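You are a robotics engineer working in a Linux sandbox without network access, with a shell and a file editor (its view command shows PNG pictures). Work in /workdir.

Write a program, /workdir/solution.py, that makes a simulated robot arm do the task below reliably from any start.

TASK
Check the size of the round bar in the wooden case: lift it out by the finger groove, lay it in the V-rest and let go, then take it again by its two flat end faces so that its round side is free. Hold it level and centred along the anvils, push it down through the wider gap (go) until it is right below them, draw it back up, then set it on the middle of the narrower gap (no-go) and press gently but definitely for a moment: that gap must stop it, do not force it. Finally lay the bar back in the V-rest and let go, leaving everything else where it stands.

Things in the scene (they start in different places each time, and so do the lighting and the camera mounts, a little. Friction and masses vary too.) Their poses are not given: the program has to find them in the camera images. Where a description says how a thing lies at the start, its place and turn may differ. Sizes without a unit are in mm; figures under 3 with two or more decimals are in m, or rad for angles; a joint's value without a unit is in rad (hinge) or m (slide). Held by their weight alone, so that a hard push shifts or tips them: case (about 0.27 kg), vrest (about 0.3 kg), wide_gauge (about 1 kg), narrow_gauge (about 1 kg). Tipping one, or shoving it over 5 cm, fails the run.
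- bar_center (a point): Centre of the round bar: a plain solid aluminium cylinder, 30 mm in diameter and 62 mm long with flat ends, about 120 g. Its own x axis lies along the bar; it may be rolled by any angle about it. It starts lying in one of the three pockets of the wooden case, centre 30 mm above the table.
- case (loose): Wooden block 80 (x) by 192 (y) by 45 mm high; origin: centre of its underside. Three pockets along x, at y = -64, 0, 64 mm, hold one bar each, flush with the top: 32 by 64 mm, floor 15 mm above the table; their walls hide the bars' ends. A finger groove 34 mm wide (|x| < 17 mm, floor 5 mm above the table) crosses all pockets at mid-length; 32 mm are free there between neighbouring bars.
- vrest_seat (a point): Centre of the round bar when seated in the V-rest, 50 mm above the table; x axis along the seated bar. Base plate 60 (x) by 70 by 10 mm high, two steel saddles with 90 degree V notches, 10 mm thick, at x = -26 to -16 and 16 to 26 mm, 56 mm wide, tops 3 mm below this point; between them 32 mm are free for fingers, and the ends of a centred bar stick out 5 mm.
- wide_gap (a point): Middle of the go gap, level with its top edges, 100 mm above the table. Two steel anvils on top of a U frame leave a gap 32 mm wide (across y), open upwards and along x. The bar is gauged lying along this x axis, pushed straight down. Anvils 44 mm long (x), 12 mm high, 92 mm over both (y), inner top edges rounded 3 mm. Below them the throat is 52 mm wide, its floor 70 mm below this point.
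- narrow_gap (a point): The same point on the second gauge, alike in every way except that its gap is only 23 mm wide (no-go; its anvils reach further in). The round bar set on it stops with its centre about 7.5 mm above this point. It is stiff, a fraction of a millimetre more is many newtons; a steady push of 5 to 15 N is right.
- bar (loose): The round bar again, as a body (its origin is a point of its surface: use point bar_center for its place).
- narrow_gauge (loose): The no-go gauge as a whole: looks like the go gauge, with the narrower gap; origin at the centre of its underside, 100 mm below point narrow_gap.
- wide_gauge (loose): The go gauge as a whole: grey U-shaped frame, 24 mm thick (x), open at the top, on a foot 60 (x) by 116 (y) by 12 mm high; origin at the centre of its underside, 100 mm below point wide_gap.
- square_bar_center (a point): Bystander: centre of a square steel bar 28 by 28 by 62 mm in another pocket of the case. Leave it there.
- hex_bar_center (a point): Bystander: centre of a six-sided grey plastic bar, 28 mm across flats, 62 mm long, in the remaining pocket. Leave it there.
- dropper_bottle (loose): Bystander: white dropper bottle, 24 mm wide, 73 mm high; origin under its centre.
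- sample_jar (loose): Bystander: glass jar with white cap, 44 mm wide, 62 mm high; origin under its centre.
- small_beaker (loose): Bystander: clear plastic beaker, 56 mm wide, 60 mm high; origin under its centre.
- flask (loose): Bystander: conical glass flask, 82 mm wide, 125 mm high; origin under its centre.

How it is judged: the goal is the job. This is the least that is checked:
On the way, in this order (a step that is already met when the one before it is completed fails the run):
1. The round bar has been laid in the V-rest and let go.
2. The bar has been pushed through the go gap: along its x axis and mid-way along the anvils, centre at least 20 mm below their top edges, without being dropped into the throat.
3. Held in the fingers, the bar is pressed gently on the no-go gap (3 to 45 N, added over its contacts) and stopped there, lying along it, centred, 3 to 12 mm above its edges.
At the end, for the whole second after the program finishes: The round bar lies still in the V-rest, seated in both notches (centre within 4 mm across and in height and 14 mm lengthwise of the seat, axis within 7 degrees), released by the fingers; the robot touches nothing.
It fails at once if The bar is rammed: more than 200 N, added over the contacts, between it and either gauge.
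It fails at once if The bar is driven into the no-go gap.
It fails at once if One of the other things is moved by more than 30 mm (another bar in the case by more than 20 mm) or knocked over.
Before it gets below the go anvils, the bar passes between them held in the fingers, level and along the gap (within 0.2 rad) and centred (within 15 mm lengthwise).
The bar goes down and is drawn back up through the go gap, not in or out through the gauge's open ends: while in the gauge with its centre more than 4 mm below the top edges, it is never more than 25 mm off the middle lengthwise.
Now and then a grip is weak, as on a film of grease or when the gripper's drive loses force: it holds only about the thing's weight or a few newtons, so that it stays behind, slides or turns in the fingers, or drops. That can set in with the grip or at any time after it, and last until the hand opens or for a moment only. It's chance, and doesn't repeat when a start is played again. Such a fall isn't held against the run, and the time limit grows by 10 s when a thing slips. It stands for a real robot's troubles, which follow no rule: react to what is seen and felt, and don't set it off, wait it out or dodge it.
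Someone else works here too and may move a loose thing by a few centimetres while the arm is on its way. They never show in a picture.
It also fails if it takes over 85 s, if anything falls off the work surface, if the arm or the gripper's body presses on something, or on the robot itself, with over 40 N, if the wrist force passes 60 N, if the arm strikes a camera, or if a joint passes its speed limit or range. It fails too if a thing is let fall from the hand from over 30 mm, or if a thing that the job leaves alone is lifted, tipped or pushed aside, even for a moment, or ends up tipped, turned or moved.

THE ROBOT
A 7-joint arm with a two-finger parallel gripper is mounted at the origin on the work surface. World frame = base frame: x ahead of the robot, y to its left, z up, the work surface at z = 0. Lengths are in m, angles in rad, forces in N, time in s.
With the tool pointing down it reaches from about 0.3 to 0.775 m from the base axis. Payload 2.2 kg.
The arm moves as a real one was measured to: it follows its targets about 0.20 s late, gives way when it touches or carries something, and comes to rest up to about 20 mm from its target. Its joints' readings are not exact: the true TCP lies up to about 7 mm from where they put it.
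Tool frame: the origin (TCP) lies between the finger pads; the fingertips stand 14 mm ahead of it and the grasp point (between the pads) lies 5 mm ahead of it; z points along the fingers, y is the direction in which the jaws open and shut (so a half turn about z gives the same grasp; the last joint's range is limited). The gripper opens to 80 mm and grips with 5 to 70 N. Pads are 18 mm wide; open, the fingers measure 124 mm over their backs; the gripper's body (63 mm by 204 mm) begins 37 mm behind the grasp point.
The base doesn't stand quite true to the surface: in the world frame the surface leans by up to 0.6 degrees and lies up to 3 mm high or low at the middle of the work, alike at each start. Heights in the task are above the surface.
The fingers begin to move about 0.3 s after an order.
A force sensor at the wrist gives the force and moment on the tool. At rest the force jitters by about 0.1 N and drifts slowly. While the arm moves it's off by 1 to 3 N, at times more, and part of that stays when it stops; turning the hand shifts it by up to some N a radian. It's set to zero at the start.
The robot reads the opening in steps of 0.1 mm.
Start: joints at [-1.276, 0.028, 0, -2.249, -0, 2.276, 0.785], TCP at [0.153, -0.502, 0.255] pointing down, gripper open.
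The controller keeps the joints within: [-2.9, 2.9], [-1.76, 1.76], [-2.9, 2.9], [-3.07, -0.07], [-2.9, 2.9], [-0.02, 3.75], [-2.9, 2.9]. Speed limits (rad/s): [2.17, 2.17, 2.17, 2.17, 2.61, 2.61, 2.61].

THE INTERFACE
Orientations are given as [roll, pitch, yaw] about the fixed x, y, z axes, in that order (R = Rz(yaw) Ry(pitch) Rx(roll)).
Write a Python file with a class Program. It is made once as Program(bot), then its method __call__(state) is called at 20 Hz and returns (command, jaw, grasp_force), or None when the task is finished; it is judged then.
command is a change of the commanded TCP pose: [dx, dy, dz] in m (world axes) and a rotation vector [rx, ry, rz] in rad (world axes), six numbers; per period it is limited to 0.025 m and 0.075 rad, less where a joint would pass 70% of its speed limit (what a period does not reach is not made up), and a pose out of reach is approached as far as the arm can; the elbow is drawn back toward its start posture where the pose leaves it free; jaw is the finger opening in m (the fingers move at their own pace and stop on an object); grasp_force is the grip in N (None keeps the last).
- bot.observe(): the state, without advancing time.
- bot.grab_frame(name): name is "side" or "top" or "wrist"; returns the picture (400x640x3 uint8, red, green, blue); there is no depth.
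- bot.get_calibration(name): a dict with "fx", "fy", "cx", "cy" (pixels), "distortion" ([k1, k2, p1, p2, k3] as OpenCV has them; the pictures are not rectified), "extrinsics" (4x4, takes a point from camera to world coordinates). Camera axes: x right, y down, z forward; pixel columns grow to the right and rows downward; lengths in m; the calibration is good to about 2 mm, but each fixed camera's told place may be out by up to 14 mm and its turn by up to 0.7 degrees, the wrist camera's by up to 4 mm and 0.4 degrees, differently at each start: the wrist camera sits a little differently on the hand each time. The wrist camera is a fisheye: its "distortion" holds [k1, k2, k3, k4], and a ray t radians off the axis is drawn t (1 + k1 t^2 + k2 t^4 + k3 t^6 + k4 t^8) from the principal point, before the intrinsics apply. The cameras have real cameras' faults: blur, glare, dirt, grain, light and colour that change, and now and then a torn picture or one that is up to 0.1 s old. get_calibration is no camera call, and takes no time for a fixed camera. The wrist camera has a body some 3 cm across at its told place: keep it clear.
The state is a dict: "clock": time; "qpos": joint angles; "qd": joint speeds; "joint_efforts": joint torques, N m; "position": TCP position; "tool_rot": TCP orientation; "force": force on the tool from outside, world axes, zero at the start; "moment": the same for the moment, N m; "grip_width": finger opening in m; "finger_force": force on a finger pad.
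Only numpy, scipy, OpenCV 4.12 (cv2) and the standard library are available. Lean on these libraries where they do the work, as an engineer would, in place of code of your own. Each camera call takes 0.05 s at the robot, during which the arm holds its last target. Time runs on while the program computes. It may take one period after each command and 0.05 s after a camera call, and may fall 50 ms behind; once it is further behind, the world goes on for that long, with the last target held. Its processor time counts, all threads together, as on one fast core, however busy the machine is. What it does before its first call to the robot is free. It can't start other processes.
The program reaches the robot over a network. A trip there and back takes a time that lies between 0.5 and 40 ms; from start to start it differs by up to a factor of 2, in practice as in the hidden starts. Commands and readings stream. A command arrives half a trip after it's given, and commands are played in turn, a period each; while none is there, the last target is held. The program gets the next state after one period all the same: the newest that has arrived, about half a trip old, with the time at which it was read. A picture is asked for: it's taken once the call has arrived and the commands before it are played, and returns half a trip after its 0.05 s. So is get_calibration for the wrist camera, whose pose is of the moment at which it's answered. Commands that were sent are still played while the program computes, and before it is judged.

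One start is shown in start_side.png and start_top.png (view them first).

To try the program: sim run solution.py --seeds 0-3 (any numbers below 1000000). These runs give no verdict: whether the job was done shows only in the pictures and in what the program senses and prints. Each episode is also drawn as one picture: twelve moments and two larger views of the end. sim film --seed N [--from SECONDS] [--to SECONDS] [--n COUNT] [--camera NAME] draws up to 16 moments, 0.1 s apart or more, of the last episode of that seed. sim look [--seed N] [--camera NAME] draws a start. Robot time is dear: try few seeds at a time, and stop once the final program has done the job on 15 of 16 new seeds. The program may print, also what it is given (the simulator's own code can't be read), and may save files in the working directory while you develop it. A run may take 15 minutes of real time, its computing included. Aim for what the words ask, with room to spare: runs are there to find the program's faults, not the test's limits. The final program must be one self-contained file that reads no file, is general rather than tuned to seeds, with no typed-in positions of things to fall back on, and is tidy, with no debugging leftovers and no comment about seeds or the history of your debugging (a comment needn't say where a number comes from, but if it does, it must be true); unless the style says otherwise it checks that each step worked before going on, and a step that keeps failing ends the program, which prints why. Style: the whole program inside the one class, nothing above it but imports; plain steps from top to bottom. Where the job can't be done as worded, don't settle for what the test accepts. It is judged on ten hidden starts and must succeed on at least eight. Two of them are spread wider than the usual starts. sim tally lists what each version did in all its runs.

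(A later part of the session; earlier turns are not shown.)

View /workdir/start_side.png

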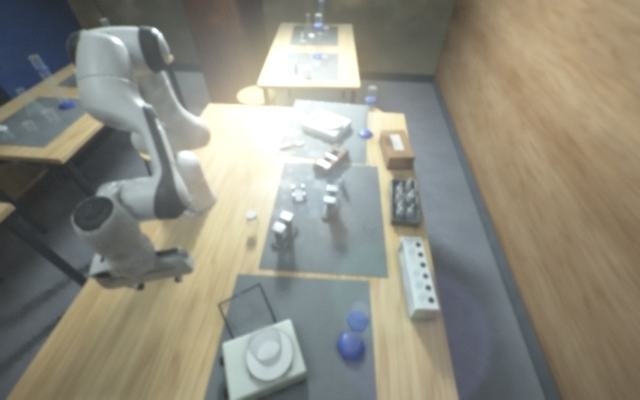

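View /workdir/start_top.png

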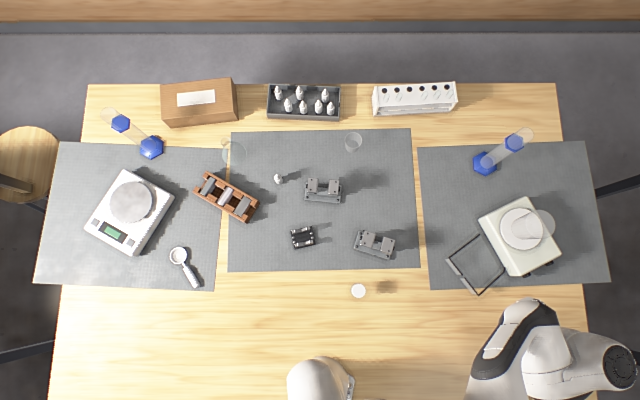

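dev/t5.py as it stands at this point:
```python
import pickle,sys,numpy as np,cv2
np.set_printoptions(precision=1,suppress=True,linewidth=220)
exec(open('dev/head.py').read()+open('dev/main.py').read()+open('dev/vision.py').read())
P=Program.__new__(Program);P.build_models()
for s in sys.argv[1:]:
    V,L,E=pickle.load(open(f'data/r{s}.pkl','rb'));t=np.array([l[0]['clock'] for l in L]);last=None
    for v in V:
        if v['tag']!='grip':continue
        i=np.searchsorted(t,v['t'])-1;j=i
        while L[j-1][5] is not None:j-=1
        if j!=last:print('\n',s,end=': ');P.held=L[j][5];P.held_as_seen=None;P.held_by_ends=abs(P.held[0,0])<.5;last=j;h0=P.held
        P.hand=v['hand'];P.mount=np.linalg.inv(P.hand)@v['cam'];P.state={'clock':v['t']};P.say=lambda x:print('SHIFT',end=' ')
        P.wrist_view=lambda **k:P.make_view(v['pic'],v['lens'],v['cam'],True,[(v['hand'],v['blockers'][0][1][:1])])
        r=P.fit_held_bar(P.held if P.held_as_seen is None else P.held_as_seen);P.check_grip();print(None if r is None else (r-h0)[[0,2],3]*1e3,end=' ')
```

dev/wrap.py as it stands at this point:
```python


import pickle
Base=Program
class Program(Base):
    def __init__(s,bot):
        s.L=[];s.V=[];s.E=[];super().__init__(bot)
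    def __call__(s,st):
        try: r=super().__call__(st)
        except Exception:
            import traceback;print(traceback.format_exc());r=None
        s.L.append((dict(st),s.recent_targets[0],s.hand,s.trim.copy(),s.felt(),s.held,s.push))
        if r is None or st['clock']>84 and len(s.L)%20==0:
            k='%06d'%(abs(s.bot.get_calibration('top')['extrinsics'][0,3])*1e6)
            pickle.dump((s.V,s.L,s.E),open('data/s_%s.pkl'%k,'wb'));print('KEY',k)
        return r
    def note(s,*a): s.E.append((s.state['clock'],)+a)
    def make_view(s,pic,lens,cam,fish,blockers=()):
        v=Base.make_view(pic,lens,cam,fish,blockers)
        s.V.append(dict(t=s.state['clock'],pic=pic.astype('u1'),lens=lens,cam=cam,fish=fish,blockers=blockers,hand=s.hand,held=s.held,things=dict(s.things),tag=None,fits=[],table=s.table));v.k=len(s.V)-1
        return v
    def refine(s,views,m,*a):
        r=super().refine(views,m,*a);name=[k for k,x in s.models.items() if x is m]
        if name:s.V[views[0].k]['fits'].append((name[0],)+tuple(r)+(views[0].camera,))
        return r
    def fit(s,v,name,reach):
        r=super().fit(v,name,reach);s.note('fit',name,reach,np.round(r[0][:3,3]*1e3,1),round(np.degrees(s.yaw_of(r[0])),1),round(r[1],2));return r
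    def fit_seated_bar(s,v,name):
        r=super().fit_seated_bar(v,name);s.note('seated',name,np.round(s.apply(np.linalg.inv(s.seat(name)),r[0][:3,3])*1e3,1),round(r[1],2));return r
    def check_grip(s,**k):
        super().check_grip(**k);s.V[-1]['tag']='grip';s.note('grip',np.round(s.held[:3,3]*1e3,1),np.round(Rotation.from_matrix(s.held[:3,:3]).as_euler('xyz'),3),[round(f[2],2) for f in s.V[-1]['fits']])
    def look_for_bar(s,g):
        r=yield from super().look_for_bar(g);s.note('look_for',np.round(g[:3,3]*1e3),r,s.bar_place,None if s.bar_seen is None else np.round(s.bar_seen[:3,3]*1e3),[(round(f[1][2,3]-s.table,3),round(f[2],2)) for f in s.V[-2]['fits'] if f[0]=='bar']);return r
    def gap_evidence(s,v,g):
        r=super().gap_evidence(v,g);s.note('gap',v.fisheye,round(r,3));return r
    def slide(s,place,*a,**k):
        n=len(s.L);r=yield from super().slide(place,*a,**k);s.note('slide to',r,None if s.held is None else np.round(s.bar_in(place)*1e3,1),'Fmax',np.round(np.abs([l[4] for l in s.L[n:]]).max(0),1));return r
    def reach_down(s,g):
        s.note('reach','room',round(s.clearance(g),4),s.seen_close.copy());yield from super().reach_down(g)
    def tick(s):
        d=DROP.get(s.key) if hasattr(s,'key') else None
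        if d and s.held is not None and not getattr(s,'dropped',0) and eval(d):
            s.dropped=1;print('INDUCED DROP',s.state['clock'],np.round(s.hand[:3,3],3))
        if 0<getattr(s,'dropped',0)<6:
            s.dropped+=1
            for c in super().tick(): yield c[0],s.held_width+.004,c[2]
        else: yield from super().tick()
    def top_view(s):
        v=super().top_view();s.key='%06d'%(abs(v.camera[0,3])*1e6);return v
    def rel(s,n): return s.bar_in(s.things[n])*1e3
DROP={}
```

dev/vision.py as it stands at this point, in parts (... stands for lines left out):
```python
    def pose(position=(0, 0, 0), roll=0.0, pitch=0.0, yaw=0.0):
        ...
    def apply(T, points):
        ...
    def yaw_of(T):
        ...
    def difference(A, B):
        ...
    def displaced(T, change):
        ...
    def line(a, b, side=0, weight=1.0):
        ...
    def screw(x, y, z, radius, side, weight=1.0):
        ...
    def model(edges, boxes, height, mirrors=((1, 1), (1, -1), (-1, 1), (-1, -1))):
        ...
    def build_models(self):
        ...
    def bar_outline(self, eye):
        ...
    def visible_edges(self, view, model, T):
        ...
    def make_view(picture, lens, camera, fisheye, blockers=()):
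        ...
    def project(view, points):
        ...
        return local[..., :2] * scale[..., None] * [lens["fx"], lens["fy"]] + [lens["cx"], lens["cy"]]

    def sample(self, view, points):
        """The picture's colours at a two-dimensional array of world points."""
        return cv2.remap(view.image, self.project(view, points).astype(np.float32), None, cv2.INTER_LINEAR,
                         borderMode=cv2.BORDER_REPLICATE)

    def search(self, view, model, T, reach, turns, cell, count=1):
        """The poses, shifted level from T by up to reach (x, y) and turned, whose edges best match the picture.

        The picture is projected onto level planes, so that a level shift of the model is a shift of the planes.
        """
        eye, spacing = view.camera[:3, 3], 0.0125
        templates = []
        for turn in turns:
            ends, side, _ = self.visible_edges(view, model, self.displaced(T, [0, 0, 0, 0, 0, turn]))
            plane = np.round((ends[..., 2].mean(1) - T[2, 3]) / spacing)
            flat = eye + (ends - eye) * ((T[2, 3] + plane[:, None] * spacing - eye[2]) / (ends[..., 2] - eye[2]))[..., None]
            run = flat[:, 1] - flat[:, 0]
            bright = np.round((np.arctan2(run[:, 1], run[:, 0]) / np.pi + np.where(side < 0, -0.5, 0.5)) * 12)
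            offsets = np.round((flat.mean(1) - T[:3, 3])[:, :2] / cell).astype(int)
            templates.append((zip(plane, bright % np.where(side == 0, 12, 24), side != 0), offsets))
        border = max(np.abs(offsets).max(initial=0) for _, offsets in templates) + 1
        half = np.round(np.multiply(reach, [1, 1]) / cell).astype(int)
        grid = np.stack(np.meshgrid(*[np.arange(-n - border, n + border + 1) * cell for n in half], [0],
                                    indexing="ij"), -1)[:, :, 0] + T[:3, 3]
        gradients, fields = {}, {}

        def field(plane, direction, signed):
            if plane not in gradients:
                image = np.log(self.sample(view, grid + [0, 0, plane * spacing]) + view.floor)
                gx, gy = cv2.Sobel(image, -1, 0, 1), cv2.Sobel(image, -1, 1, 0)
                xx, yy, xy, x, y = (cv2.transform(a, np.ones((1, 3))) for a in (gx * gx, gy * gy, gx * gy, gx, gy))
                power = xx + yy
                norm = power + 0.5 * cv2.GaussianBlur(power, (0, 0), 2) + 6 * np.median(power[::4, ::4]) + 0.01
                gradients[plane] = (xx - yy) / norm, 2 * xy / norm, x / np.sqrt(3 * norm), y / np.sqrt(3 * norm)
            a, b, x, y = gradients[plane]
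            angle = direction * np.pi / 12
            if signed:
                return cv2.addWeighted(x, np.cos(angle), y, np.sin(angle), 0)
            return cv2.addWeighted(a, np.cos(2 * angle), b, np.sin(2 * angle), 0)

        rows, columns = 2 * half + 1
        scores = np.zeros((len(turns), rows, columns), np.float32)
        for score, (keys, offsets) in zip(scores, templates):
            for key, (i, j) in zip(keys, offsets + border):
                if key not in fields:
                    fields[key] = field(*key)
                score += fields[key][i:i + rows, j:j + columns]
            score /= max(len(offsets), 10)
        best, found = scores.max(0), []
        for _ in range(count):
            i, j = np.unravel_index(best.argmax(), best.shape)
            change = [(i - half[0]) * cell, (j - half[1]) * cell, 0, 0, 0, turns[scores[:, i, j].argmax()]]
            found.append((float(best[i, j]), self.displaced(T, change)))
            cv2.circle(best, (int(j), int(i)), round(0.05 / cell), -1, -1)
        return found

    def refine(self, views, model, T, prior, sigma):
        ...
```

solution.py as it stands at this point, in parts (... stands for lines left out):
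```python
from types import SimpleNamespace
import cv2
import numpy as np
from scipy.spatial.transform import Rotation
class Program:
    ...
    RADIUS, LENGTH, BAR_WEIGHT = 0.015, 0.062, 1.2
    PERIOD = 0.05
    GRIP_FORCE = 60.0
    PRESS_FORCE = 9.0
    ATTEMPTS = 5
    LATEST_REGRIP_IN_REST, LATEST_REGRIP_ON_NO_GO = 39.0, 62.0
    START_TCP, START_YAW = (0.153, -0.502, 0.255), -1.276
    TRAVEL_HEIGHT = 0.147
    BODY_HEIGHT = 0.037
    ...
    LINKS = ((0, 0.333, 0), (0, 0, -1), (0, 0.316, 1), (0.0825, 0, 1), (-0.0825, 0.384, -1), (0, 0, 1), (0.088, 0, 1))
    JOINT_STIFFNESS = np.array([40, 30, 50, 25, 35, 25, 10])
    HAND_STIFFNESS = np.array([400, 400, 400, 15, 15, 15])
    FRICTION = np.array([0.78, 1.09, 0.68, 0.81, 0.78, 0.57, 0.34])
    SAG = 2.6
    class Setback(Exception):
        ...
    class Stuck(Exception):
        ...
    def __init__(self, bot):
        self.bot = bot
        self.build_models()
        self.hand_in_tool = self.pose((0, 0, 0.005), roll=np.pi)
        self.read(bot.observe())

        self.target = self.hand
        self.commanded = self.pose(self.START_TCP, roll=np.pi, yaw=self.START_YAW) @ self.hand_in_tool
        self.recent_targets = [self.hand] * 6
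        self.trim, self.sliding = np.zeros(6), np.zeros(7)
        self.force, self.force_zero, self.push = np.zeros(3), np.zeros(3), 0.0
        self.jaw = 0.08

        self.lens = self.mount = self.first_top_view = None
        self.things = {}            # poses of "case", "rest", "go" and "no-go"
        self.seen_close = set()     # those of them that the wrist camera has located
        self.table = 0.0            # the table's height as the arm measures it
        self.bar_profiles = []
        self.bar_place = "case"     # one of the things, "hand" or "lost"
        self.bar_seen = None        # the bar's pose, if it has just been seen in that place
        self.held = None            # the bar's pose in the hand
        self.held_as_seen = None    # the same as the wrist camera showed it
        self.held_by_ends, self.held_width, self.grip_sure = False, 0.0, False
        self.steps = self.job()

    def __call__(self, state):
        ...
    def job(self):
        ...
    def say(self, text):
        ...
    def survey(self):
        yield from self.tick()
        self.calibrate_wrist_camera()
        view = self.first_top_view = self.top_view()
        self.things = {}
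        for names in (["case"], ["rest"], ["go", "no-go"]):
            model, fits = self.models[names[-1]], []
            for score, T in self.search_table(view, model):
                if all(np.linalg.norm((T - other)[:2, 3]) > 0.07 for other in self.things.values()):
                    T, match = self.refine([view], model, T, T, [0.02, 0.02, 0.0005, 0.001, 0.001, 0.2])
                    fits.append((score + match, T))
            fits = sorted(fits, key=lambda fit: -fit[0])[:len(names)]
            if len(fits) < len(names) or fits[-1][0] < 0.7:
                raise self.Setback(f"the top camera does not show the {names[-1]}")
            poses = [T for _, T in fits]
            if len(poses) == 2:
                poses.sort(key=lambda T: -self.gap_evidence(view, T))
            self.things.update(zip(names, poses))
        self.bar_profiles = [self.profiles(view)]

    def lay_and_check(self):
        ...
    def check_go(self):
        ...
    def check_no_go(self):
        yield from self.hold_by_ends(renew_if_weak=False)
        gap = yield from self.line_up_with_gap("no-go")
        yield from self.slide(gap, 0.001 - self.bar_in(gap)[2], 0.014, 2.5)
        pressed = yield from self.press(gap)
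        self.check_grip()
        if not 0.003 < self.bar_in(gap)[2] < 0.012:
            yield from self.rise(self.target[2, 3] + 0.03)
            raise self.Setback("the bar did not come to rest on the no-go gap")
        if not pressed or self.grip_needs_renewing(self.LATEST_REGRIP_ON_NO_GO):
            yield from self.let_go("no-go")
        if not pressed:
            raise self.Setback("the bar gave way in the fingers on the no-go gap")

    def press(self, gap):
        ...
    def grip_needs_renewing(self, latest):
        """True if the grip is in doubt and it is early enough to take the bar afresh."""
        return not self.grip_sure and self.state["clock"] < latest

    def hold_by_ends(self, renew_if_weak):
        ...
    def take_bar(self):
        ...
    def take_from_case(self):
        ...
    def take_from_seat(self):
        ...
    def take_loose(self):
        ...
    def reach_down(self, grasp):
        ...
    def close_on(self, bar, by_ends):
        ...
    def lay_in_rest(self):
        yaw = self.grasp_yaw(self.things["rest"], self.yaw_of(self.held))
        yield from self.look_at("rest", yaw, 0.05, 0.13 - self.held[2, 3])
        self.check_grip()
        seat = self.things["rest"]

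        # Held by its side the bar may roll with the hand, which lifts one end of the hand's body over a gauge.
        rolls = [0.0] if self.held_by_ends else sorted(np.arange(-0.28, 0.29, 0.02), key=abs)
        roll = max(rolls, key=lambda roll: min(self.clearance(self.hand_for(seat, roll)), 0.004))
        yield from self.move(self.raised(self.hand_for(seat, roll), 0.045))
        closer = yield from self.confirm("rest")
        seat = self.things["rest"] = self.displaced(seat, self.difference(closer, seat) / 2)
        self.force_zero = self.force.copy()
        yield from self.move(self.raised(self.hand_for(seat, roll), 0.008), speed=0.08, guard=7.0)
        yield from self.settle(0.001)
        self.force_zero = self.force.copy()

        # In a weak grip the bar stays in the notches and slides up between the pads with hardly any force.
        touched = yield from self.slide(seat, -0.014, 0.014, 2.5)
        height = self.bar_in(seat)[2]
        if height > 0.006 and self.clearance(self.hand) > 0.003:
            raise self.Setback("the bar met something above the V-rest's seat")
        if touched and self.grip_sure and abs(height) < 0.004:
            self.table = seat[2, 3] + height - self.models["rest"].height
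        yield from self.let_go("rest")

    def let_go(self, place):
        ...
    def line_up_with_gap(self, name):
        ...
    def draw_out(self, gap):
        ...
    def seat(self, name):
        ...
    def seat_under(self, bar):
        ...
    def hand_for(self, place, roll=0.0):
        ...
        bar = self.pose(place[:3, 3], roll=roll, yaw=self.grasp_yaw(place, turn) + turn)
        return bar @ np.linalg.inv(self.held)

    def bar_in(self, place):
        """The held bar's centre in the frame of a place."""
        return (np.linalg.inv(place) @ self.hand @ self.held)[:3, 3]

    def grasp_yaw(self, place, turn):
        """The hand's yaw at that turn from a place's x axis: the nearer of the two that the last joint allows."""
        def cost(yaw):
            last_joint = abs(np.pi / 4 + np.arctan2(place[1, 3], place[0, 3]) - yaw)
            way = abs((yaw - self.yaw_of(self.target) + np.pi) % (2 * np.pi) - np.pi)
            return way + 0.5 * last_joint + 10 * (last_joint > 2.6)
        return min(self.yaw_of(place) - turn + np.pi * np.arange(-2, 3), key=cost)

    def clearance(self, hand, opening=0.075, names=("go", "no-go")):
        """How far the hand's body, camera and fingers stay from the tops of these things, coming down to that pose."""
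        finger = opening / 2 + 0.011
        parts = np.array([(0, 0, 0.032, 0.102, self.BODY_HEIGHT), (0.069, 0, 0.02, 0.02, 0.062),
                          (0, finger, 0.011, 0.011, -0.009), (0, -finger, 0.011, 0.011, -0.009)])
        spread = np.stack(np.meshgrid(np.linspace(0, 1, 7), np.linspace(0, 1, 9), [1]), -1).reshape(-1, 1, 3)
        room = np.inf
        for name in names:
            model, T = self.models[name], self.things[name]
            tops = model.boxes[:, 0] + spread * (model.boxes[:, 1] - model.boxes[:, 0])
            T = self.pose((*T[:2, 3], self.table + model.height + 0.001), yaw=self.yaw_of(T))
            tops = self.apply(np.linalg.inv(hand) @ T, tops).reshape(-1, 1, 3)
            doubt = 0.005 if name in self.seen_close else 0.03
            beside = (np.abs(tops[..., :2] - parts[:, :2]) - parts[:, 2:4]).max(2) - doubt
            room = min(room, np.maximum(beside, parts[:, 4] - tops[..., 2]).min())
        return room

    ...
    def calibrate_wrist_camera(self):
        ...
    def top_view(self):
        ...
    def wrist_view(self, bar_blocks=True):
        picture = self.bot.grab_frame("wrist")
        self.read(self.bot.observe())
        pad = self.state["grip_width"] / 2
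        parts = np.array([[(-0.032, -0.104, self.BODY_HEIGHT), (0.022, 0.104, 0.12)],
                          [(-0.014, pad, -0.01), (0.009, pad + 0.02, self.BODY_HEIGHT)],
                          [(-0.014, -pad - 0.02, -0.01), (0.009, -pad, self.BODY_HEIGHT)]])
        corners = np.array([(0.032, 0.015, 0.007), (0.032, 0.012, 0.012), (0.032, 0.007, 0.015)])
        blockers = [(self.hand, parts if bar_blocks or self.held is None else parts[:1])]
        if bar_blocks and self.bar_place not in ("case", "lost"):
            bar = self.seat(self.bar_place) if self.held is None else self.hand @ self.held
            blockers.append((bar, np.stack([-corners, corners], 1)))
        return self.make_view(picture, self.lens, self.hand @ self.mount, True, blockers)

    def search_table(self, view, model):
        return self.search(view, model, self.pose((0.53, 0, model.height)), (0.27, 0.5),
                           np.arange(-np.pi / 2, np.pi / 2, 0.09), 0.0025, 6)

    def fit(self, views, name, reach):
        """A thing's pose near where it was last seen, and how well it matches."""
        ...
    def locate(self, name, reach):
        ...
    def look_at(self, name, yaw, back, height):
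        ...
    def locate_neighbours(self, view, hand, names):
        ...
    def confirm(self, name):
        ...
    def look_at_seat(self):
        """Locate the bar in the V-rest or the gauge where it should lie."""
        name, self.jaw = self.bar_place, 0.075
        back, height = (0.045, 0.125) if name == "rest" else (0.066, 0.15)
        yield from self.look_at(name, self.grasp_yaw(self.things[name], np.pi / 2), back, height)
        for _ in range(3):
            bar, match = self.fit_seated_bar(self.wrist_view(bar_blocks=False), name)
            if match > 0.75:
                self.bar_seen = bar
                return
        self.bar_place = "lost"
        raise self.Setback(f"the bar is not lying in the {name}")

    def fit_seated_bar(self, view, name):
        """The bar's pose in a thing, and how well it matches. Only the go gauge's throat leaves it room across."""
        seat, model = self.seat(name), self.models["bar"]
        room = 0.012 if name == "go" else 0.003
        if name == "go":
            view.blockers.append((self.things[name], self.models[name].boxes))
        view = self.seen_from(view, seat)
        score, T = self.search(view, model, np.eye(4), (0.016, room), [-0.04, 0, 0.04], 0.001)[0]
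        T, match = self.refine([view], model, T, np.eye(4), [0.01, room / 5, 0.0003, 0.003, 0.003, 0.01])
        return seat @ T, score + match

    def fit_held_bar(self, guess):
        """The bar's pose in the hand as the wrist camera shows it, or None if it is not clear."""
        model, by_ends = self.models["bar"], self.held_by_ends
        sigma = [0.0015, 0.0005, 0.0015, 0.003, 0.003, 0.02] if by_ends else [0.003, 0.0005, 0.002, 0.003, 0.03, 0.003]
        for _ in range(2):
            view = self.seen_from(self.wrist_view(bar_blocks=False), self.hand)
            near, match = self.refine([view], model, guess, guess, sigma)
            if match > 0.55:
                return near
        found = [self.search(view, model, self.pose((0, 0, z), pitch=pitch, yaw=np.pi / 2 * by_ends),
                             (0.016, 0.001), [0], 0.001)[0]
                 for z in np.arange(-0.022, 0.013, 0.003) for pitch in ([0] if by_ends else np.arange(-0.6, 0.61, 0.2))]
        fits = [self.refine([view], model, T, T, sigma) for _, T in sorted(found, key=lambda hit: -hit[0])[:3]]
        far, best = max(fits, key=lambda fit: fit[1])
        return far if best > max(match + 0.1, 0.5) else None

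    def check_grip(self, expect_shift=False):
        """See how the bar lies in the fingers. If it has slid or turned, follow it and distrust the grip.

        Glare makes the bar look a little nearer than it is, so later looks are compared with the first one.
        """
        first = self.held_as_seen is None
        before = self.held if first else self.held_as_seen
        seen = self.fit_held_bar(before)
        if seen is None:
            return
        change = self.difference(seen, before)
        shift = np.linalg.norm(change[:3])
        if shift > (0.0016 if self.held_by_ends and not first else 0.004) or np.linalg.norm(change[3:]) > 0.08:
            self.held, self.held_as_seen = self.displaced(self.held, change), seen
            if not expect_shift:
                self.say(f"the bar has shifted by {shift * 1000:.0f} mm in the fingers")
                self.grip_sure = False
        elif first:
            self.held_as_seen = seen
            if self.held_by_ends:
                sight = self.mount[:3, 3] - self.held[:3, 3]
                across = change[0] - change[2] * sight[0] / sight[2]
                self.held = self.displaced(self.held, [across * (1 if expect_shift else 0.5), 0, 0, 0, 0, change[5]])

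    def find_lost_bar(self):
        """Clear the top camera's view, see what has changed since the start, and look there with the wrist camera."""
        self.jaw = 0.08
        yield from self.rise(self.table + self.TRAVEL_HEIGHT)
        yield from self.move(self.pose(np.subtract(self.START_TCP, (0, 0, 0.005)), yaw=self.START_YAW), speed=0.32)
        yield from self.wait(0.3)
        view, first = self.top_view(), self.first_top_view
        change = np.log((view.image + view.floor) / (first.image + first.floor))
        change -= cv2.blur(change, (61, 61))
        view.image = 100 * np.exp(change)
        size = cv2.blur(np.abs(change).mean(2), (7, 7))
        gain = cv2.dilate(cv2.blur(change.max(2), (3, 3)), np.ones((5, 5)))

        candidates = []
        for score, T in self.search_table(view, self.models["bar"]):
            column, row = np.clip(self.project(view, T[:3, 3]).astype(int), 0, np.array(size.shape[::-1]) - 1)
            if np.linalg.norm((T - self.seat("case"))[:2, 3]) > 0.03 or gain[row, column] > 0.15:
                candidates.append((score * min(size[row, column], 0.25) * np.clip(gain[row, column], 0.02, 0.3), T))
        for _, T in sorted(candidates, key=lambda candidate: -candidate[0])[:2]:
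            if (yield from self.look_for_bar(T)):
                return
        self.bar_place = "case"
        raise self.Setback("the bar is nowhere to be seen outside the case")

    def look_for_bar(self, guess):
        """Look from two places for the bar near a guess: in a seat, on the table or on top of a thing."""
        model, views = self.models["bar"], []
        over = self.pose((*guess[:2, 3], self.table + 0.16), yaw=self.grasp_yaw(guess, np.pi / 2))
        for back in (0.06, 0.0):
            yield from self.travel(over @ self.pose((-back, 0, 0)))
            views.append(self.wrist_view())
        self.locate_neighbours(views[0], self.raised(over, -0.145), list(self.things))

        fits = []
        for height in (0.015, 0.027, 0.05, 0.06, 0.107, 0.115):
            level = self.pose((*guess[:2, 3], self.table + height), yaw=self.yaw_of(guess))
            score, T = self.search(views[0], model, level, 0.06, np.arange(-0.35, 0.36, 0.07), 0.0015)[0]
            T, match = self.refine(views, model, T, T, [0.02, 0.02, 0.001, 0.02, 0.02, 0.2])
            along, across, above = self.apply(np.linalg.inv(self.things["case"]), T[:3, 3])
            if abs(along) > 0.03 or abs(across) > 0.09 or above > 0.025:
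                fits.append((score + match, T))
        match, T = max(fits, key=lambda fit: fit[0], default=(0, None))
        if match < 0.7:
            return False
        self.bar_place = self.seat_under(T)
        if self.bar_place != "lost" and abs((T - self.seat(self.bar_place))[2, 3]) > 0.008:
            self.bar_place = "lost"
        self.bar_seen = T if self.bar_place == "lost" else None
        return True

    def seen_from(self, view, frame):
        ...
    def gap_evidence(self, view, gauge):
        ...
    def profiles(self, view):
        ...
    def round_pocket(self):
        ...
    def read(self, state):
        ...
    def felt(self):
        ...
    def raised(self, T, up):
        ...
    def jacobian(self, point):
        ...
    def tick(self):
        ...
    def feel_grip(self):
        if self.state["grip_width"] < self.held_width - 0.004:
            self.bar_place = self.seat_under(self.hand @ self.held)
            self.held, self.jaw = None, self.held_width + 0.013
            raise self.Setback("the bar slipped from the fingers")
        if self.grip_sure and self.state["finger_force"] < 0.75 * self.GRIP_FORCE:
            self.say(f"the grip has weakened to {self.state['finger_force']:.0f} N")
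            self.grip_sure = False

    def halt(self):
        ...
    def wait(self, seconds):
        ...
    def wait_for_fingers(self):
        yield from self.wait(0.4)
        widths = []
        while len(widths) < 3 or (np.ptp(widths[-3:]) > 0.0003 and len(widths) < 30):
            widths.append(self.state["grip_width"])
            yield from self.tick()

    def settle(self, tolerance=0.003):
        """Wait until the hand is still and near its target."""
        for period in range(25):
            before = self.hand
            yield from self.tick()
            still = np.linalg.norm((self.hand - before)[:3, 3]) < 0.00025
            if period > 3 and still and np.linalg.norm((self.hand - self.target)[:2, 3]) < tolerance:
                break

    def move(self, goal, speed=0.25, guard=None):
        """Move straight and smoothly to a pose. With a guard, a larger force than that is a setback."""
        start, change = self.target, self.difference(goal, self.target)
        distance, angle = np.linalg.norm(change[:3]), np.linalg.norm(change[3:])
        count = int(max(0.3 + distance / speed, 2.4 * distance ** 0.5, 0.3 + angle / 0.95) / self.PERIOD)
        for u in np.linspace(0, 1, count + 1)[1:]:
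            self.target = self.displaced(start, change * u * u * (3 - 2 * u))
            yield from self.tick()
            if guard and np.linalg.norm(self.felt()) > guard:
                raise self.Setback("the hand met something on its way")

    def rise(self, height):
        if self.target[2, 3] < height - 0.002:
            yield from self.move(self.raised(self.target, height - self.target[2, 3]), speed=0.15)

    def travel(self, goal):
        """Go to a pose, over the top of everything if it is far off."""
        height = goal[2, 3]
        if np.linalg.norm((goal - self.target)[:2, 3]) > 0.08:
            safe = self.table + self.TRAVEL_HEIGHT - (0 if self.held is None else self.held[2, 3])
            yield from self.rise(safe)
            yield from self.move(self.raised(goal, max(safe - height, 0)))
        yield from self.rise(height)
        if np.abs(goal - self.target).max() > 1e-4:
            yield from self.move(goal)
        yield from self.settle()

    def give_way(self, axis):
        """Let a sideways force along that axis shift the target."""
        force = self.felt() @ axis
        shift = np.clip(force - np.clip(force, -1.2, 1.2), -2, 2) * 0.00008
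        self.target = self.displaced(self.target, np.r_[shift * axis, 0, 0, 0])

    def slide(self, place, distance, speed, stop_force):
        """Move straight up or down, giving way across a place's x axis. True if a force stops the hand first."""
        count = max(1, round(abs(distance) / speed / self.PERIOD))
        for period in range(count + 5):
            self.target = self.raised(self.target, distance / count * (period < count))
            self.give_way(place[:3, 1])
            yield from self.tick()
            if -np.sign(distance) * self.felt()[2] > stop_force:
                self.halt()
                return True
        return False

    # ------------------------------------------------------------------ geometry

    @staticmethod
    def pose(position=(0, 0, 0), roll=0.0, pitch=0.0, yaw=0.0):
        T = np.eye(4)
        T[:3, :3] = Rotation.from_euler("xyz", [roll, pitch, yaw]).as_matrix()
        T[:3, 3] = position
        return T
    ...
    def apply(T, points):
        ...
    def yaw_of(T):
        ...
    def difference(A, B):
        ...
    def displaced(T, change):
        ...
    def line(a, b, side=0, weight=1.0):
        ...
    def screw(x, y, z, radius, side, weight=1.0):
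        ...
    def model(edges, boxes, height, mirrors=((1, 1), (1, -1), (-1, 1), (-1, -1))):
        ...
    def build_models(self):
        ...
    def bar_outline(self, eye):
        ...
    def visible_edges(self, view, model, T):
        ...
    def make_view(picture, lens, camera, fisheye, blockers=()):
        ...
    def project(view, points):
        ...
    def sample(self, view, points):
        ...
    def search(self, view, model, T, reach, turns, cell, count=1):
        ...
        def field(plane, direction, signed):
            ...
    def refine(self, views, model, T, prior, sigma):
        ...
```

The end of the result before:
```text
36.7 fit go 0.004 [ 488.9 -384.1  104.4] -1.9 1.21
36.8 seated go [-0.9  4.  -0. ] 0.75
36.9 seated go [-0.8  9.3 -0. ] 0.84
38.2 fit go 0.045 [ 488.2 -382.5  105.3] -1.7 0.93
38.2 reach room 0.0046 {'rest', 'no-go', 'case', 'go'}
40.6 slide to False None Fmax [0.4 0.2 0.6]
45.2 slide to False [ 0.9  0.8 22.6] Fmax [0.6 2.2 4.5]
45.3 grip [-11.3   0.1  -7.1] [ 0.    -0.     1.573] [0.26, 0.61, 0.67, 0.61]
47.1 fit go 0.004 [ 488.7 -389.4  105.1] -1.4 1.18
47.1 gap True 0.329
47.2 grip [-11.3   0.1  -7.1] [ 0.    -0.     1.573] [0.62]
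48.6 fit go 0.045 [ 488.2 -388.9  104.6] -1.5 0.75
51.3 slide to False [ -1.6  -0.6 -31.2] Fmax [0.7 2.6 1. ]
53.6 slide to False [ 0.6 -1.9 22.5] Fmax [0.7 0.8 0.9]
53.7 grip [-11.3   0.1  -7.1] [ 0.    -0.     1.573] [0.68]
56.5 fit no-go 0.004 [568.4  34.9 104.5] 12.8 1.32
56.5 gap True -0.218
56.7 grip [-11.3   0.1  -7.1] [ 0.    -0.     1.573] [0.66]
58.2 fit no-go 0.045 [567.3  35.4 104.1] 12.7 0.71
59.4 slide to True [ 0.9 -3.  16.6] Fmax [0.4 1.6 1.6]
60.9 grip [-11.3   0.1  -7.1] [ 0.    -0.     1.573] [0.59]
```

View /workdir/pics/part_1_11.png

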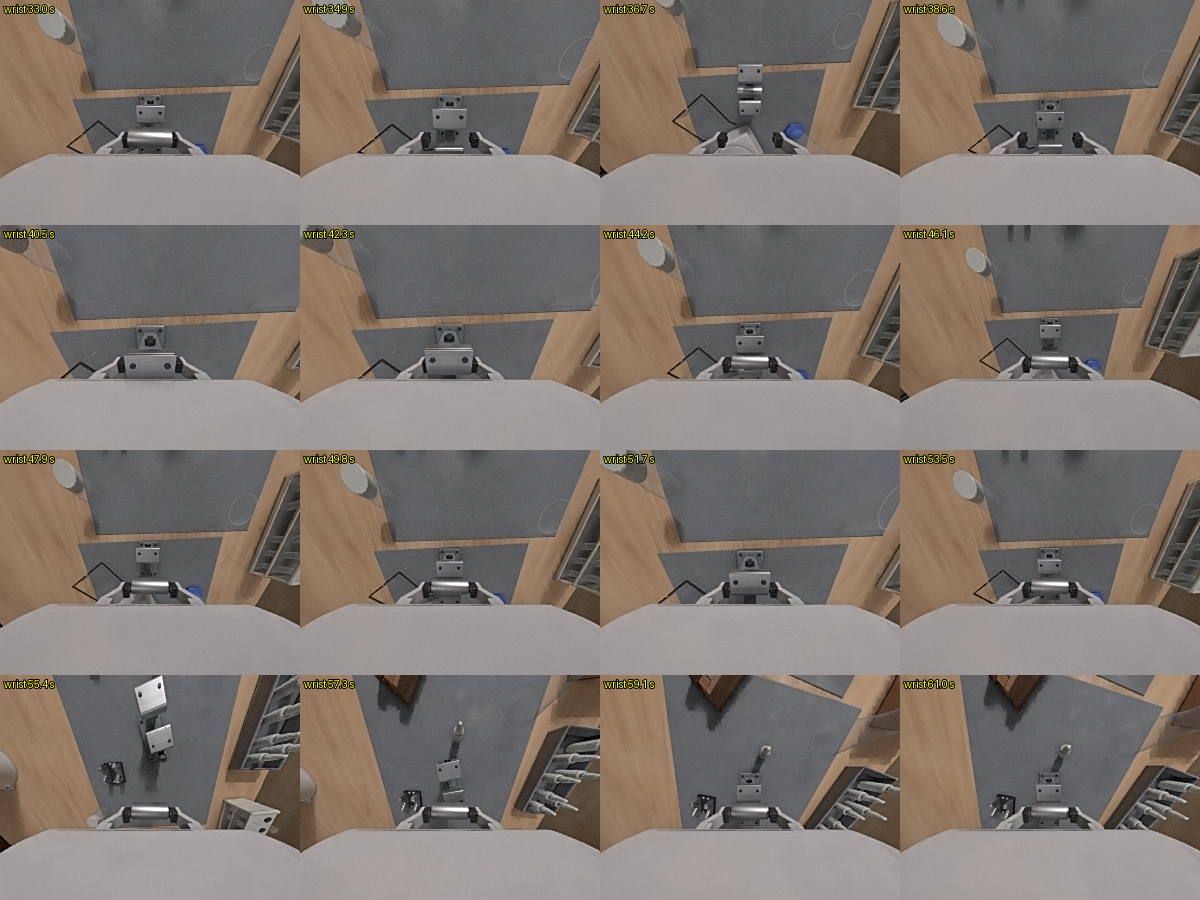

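```bash
cd /workdir; cat > dev/v7.py <<'E'
exec(open('dev/tv.py').read())
T=[];V,L,E=pickle.load(open('data/r11.pkl','rb'))
for v in V:
    w=P.make_view(v['pic'],v['lens'],v['cam'],True,v['blockers'])
    if 36.75<v['t']<37:
        B=v['things']['go']@P.pose((0,0,-.055));T.append(draw(w,P.models['bar'],B@v['fits'][0][1],3,100))
    if 38<v['t']<38.5:T.append(draw(w,P.models['go'],v['things']['go'],3,100))
    if v['tag']=='grip' and 45<v['t']<57:
        print([(f[1][:3,3]*1e3,round(f[2],2)) for f in v['fits']]);T.append(draw(w,P.models['bar'],v['hand']@max(v['fits'],key=lambda f:f[2])[1],3,100))
sheet(T[:6],3)
E
python3 dev/v7.py
```

View /workdir/pics/p.png

```text
[(array([ -0.76,  -0.06, -16.96]), 0.26), (array([-9.25, -0.83, -4.19]), 0.61), (array([-11.25,   0.12,  -7.07]), 0.67), (array([ -8.74,   0.21, -17.84]), 0.61)]
[(array([-11.31,   0.14,  -7.17]), 0.62)]
[(array([-11.29,   0.14,  -7.18]), 0.68)]
[(array([-11.52,   0.21,  -7.11]), 0.66)]
```

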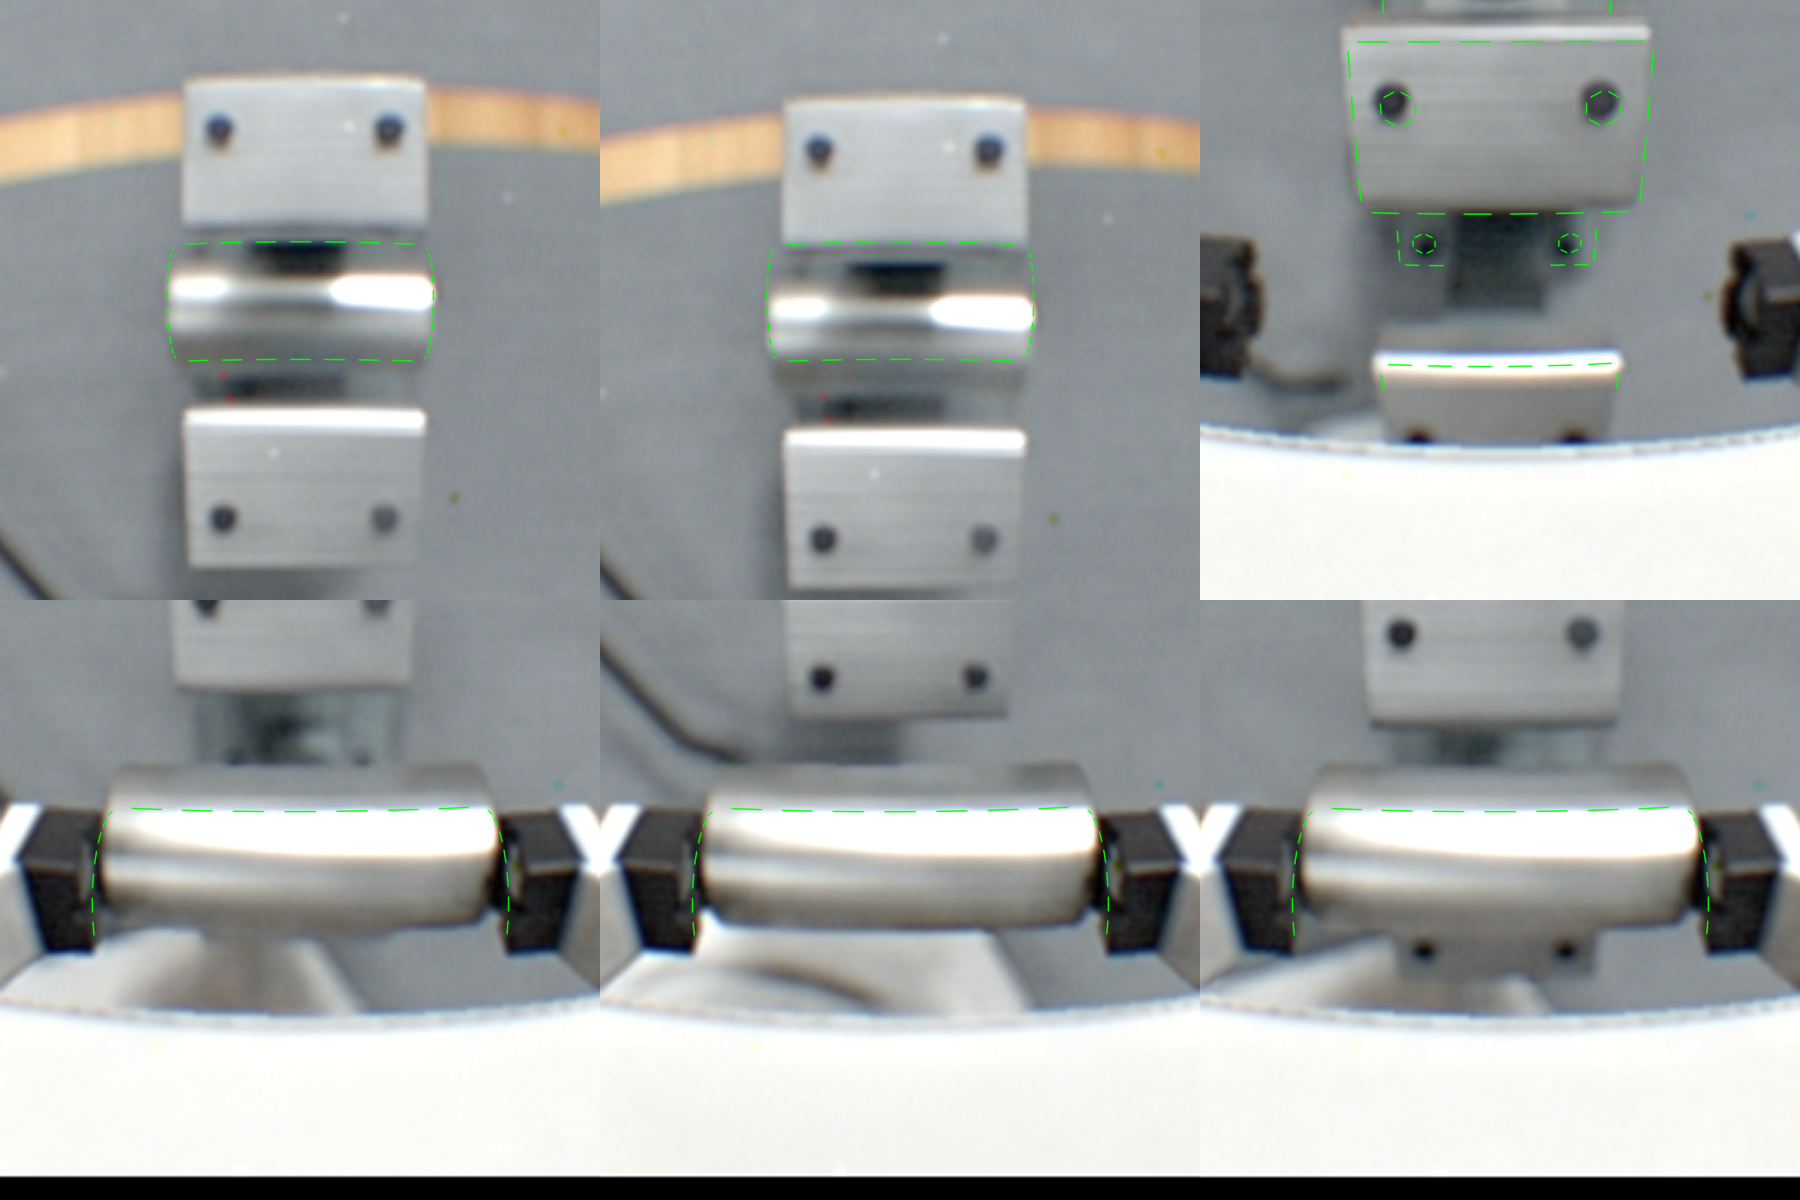

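```bash
cd /workdir; python3 - <<'E'
s=open('dev/main.py').read()
def rep(a,b,n=1):
    global s
    assert s.count(a)>=1,a
    s=s.replace(a,b)
def between(a,b,new):
    global s
    i=s.index(a);j=s.index(b,i);s=s[:i]+new+s[j:]
rep("(0.022, 0.104, 0.12)","(0.012, 0.104, 0.12)")
between("    def grasp_yaw","    def clearance",'''    def wound_yaw(self, T):
        """A hand pose's yaw, with the whole turns that keep the last joint in its range."""
        middle = np.pi / 4 + np.arctan2(T[1, 3], T[0, 3])
        return middle + (self.yaw_of(T) - middle + np.pi) % (2 * np.pi) - np.pi

    def grasp_yaw(self, place, turn):
        """The hand's yaw at that turn from a place's x axis: the nearer of the two that the last joint allows."""
        def cost(yaw):
            last_joint = abs(np.pi / 4 + np.arctan2(place[1, 3], place[0, 3]) - yaw)
            return abs(yaw - self.wound_yaw(self.target)) + 0.5 * last_joint + 10 * (last_joint > 2.55)
        return min(self.yaw_of(place) - turn + np.pi * np.arange(-2, 3), key=cost)

''')
between("    def settle(","    def travel(",'''    def settle(self, tolerance=0.003):
        """Wait until the hand is still and near its target."""
        for period in range(25):
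            before = self.hand
            yield from self.tick()
            still = np.linalg.norm((self.hand - before)[:3, 3]) < 0.00025
            if period > 3 and still and np.linalg.norm((self.hand - self.target)[:2, 3]) < tolerance:
                break
        if np.any(np.abs(self.difference(self.hand, self.target)) > [0.012] * 3 + [0.08] * 3):
            if np.linalg.norm(self.force) < 5:
                # Nothing holds the hand back, so the controller has dropped a part of the commands.
                self.commanded, self.trim = self.raised(self.hand, 0.004), np.zeros(6)
            raise self.Setback("the arm did not reach its pose")

    def move(self, goal, speed=0.27, guard=15.0):
        """Move straight and smoothly to a pose. A force over the guard is a setback."""
        start = self.target
        turn = self.wound_yaw(goal) - self.wound_yaw(start)
        change = self.difference(self.displaced(goal, [0, 0, 0, 0, 0, -turn]), start)
        distance, angle = np.linalg.norm(change[:3]), np.hypot(np.linalg.norm(change[3:]), turn)
        count = int(max(0.3 + distance / speed, 2.4 * distance ** 0.5, 0.2 + angle / 1.05) / self.PERIOD)
        for u in np.linspace(0, 1, count + 1)[1:]:
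            share = u * u * (3 - 2 * u)
            self.target = self.displaced(self.displaced(start, change * share), [0, 0, 0, 0, 0, turn * share])
            yield from self.tick()
            if np.linalg.norm(self.felt()) > guard:
                raise self.Setback("the hand met something on its way")

    def rise(self, height):
        if self.target[2, 3] < height - 0.002:
            yield from self.move(self.raised(self.target, height - self.target[2, 3]), speed=0.15, guard=30.0)

''')
s=s[:s.index("    def give_way")]+'''    def give_way(self, axis):
        """Let a sideways force along that axis shift the target. Returns the force beyond the sensor's noise."""
        force = self.felt() @ axis
        excess = np.clip(force - np.clip(force, -1.2, 1.2), -2, 2)
        self.target = self.displaced(self.target, np.r_[0.00015 * excess * axis, 0, 0, 0])
        return abs(excess)

    def slide(self, place, distance, speed, stop_force):
        """Move straight up or down, giving way across a place's x axis. True if a force stops the hand first."""
        remaining, after = abs(distance), 5
        while after:
            rubbing = self.give_way(place[:3, 1])
            step = min(remaining, speed * self.PERIOD / (1 + 3 * rubbing))
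            remaining, after = remaining - step, after - (step == 0)
            self.target = self.raised(self.target, np.sign(distance) * step)
            yield from self.tick()
            if -np.sign(distance) * self.felt()[2] > stop_force:
                self.halt()
                return True
        return False
'''
rep('''            yield from self.rise(self.target[2, 3] + 0.03)
            raise self.Setback("the bar did not come''','''            self.grip_sure = False
            yield from self.lay_in_rest()
            raise self.Setback("the bar did not come''')
rep("if height > 0.006 and self.clearance(self.hand) > 0.003:","if height > (0.006 if self.grip_sure else 0.02) and self.clearance(self.hand) > 0.003:")
rep('''            if match > 0.75:
                self.bar_seen = bar''','''            if match > (0.55 if name == "go" else 0.75):
                self.bar_seen = bar''')
rep(''' Only the go gauge's throat leaves it room across."""''','"""')
rep('        room = 0.012 if name == "go" else 0.003\n','')
rep("(0.016, room)","(0.016, 0.002)");rep("[0.01, room / 5, 0.0003","[0.01, 0.0006, 0.0003")
rep("far, best = max(fits, key=lambda fit: fit[1])","far, best = max(fits, key=lambda fit: fit[1] - 8 * np.linalg.norm((fit[0] - guess)[:3, 3]))")
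rep("key=lambda hit: -hit[0])[:3]]","key=lambda hit: -hit[0])[:4]]")
between("    def find_lost_bar","    def look_for_bar",'''    def find_lost_bar(self):
        """Clear the top camera's view, see what has changed since the start, and look there with the wrist camera."""
        self.jaw = 0.08
        yield from self.rise(self.table + self.TRAVEL_HEIGHT)
        swing = self.START_YAW - np.arctan2(self.target[1, 3], self.target[0, 3])
        yield from self.move(self.pose(self.START_TCP, yaw=self.wound_yaw(self.target) + swing), speed=0.32)
        yield from self.wait(0.3)
        for guess in self.lost_bar_guesses(self.top_view())[:2]:
            if (yield from self.look_for_bar(guess)):
                return
        self.bar_place = "case"
        raise self.Setback("the bar is nowhere to be seen outside the case")

    def lost_bar_guesses(self, view):
        """Bar-shaped changes in the top picture, likeliest first. The emptied pocket and moved things change it too."""
        first = self.first_top_view
        change = np.log((view.image + view.floor) / (first.image + first.floor))
        change -= np.median(change[::4, ::4], axis=(0, 1))
        view.image = 100 * np.exp(change)
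        size = cv2.blur(np.abs(change).mean(2), (7, 7))
        guesses = []
        for score, T in self.search_table(view, self.models["bar"], 0.035):
            column, row = np.clip(self.project(view, T[:3, 3]).astype(int), 0, np.array(size.shape[::-1]) - 1)
            on_a_thing = any(np.all(np.abs(self.apply(np.linalg.inv(self.first_poses[name]), T[:3, 3])[:2]) < half)
                             for name, half in (("case", (0.045, 0.11)), ("rest", (0.045, 0.05))))
            guesses.append((score * min(size[row, column], 0.12) * (0.3 if on_a_thing else 1), T))
        return [T for _, T in sorted(guesses, key=lambda guess: -guess[0])]

''')
rep("self.lens = self.mount = self.first_top_view = None","self.lens = self.mount = self.first_top_view = self.first_poses = None")
rep("        self.bar_profiles = [self.profiles(view)]","        self.first_poses, self.bar_profiles = dict(self.things), [self.profiles(view)]")
rep("def search_table(self, view, model):","def search_table(self, view, model, apart):");rep("0.0025, 6)","0.0025, 8, apart)");rep("self.search_table(view, model):","self.search_table(view, model, 0.05):")
rep("        if match < 0.7:\n            return False","        if match < 0.8:\n            return False")
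rep('''self.state["clock"] < latest''','''self.state["clock"] < latest + self.extra_time''')
rep('''            raise self.Setback("the bar slipped from''','''            self.extra_time = 10.0
            raise self.Setback("the bar slipped from''')
rep("        self.steps = self.job()","        self.extra_time = 0.0\n        self.steps = self.job()")
open('dev/main.py','w').write(s)
s=open('dev/vision.py').read()
rep("cell, count=1):","cell, count=1, apart=0.0):");rep("round(0.05 / cell)","round(apart / cell)")
open('dev/vision.py','w').write(s)
s=open('dev/wrap.py').read()
rep("[(round(f[1][2,3]-s.table,3),round(f[2],2)) for","[(int((f[1][2,3]-s.table)*1e3),round(f[2],2)) for")
open('dev/wrap.py','w').write(s)
E
sed -i 's/v\[.blockers.\]\[0\]\[1\]\[:1\]/np.array([[(-.032,-.104,.037),(.012,.104,.12)]])/' dev/t5.py; python3 dev/t5.py 11 2 7
cat > dev/t6.py <<'E'
exec(open('dev/t5.py').read().split('for s in')[0])
for s in sys.argv[1:]:
    V,L,E=pickle.load(open(f'data/r{s}.pkl','rb'));k=[i for i,v in enumerate(V) if not v['fish']]
    a,b=[P.make_view(V[i]['pic'],V[i]['lens'],V[i]['cam'],False) for i in k[:2]];P.first_top_view=a;P.first_poses=V[k[0]+1]['things']
    print(s,[T[:2,3]*1e3 for T in P.lost_bar_guesses(b)[:3]])
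# wide in-hand search from wrong guesses
for s in (0,1,3,4,5,6,9):
    V,L,E=pickle.load(open(f'data/r{s}.pkl','rb'));G=[v for v in V if v['tag']=='grip']
    for v in (G[0],G[2]):
        P.hand=v['hand'];P.held_by_ends=abs(v['held'][0,0])<.5
        P.wrist_view=lambda **k:P.make_view(v['pic'],v['lens'],v['cam'],True,[(v['hand'],np.array([[(-.032,-.104,.037),(.012,.104,.12)]]))]);o=[]
        for d in ([0,0,.007,0,0,0],[0,0,-.007,0,0,0],[.007,0,0,0,0,0],[-.007,0,.003,0,0,0])+(() if P.held_by_ends else ([0,0,0,0,.3,0],)):
            r=P.fit_held_bar(P.displaced(v['held'],d));o.append(None if r is None else P.difference(r,v['held'])[[0,2,4]]*[1e3,1e3,57])
        print(s,P.held_by_ends,*o)
E
python3 dev/t6.py 10 12 13
```

```text

 11: [-1.4  1.1] 
 11: [1.6 1.8] [1.7 1.5] 
 11: SHIFT [-8.8 -1. ] [-8.7 -1. ] [-8.6 -0.8] [-8.8 -1. ] [-9.5 -1.2] [-8.8 -1. ] None [-8.8 -1.1] [-9.2 -1.3] [-8.8 -1.1] [-9.1 -1.1] [-8.8 -1. ] 
 2: [-1.8  0.1] 
 2: [-0.   0.1] [-0.1  0. ] [0.1 0.2] SHIFT [-0.2  2.1] [-0.3  2.2] 
 7: [-1.4  0.3] 
 7: None SHIFT [ 1.  -4.3] 
 7: None [ 0.8 -0.1] [ 0.9 -0. ] [ 0.8 -0.1] [ 0.7 -0.1] 10 [array([ 445. , -147.5]), array([ 450. , -112.5]), array([467.5, 330. ])]
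12 [array([ 640., -275.]), array([ 277.5, -350. ]), array([ 295. , -397.5])]
13 [array([ 555. , -247.5]), array([ 307.5, -367.5]), array([ 280. , -332.5])]
0 False None [-2.3 -1.9 -0.7] [-1.6 -0.3 -0.2] [-1.6 -0.3 -0.2] [-1.6 -0.3 -0.2]
0 True [ 1.  -0.7 -0. ] [ 1.  -0.7 -0. ] [ 1.  -0.7 -0. ] [ 1.  -0.7 -0. ]
1 False [-3.  -2.5 -0.5] [-3.  -2.5 -0.5] [-3.  -2.5 -0.5] [-3.  -2.5 -0.5] [-3.  -2.5 -0.5]
1 True [-0.4 -2.1  0. ] [-0.4 -2.1  0. ] [-0.4 -2.1  0. ] [-0.4 -2.1  0. ]
3 False [-1.8  0.1 -0.8] [-2.1 -0.8 -1. ] [-1.8  0.1 -0.8] [-1.8  0.1 -0.8] [-1.8  0.1 -0.8]
3 True [ 0.1 -0.8  0. ] [ 0.1 -0.8  0. ] [ 0.1 -0.8  0. ] [ 0.1 -0.8  0. ]
4 False [0.7 6.2 0.6] [-0.3  3.6 -0. ] [-0.3  3.6 -0. ] [-0.3  3.6 -0. ] [-0.3  3.6 -0. ]
4 True [0.2 0.2 0. ] [-0.  -0.1  0. ] [0.2 0.2 0. ] [-0.  -0.1  0. ]
5 False [0.1 5.9 1.2] [-2.4 -1.  -0.9] [ 8.1 -0.2 -0.1] [-2.4 -1.  -0.9] [-2.  -0.  -0.6]
5 True [-0.9 -0.7  0. ] [-1.1 -1.1  0. ] [-0.9 -0.7  0. ] [-1.1 -1.1  0. ]
6 False [-1.4  0.2 -1. ] [-1.4  0.2 -1. ] [-1.4  0.2 -1. ] [-1.4  0.2 -1. ] [-1.4  0.2 -1. ]
6 True [-0.6 -1.1 -0. ] [-0.6 -1.1 -0. ] [-0.6 -1.1 -0. ] [-0.6 -1.1 -0. ]
9 False [-2.3  0.7 -1.2] [-2.3  0.7 -1.2] [-2.3  0.7 -1.2] [-2.3  0.7 -1.2] [-2.3  0.7 -1.2]
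9 True [0.6 0.4 0. ] [0.6 0.4 0. ] [0.6 0.4 0. ] [0.6 0.4 0. ]
```

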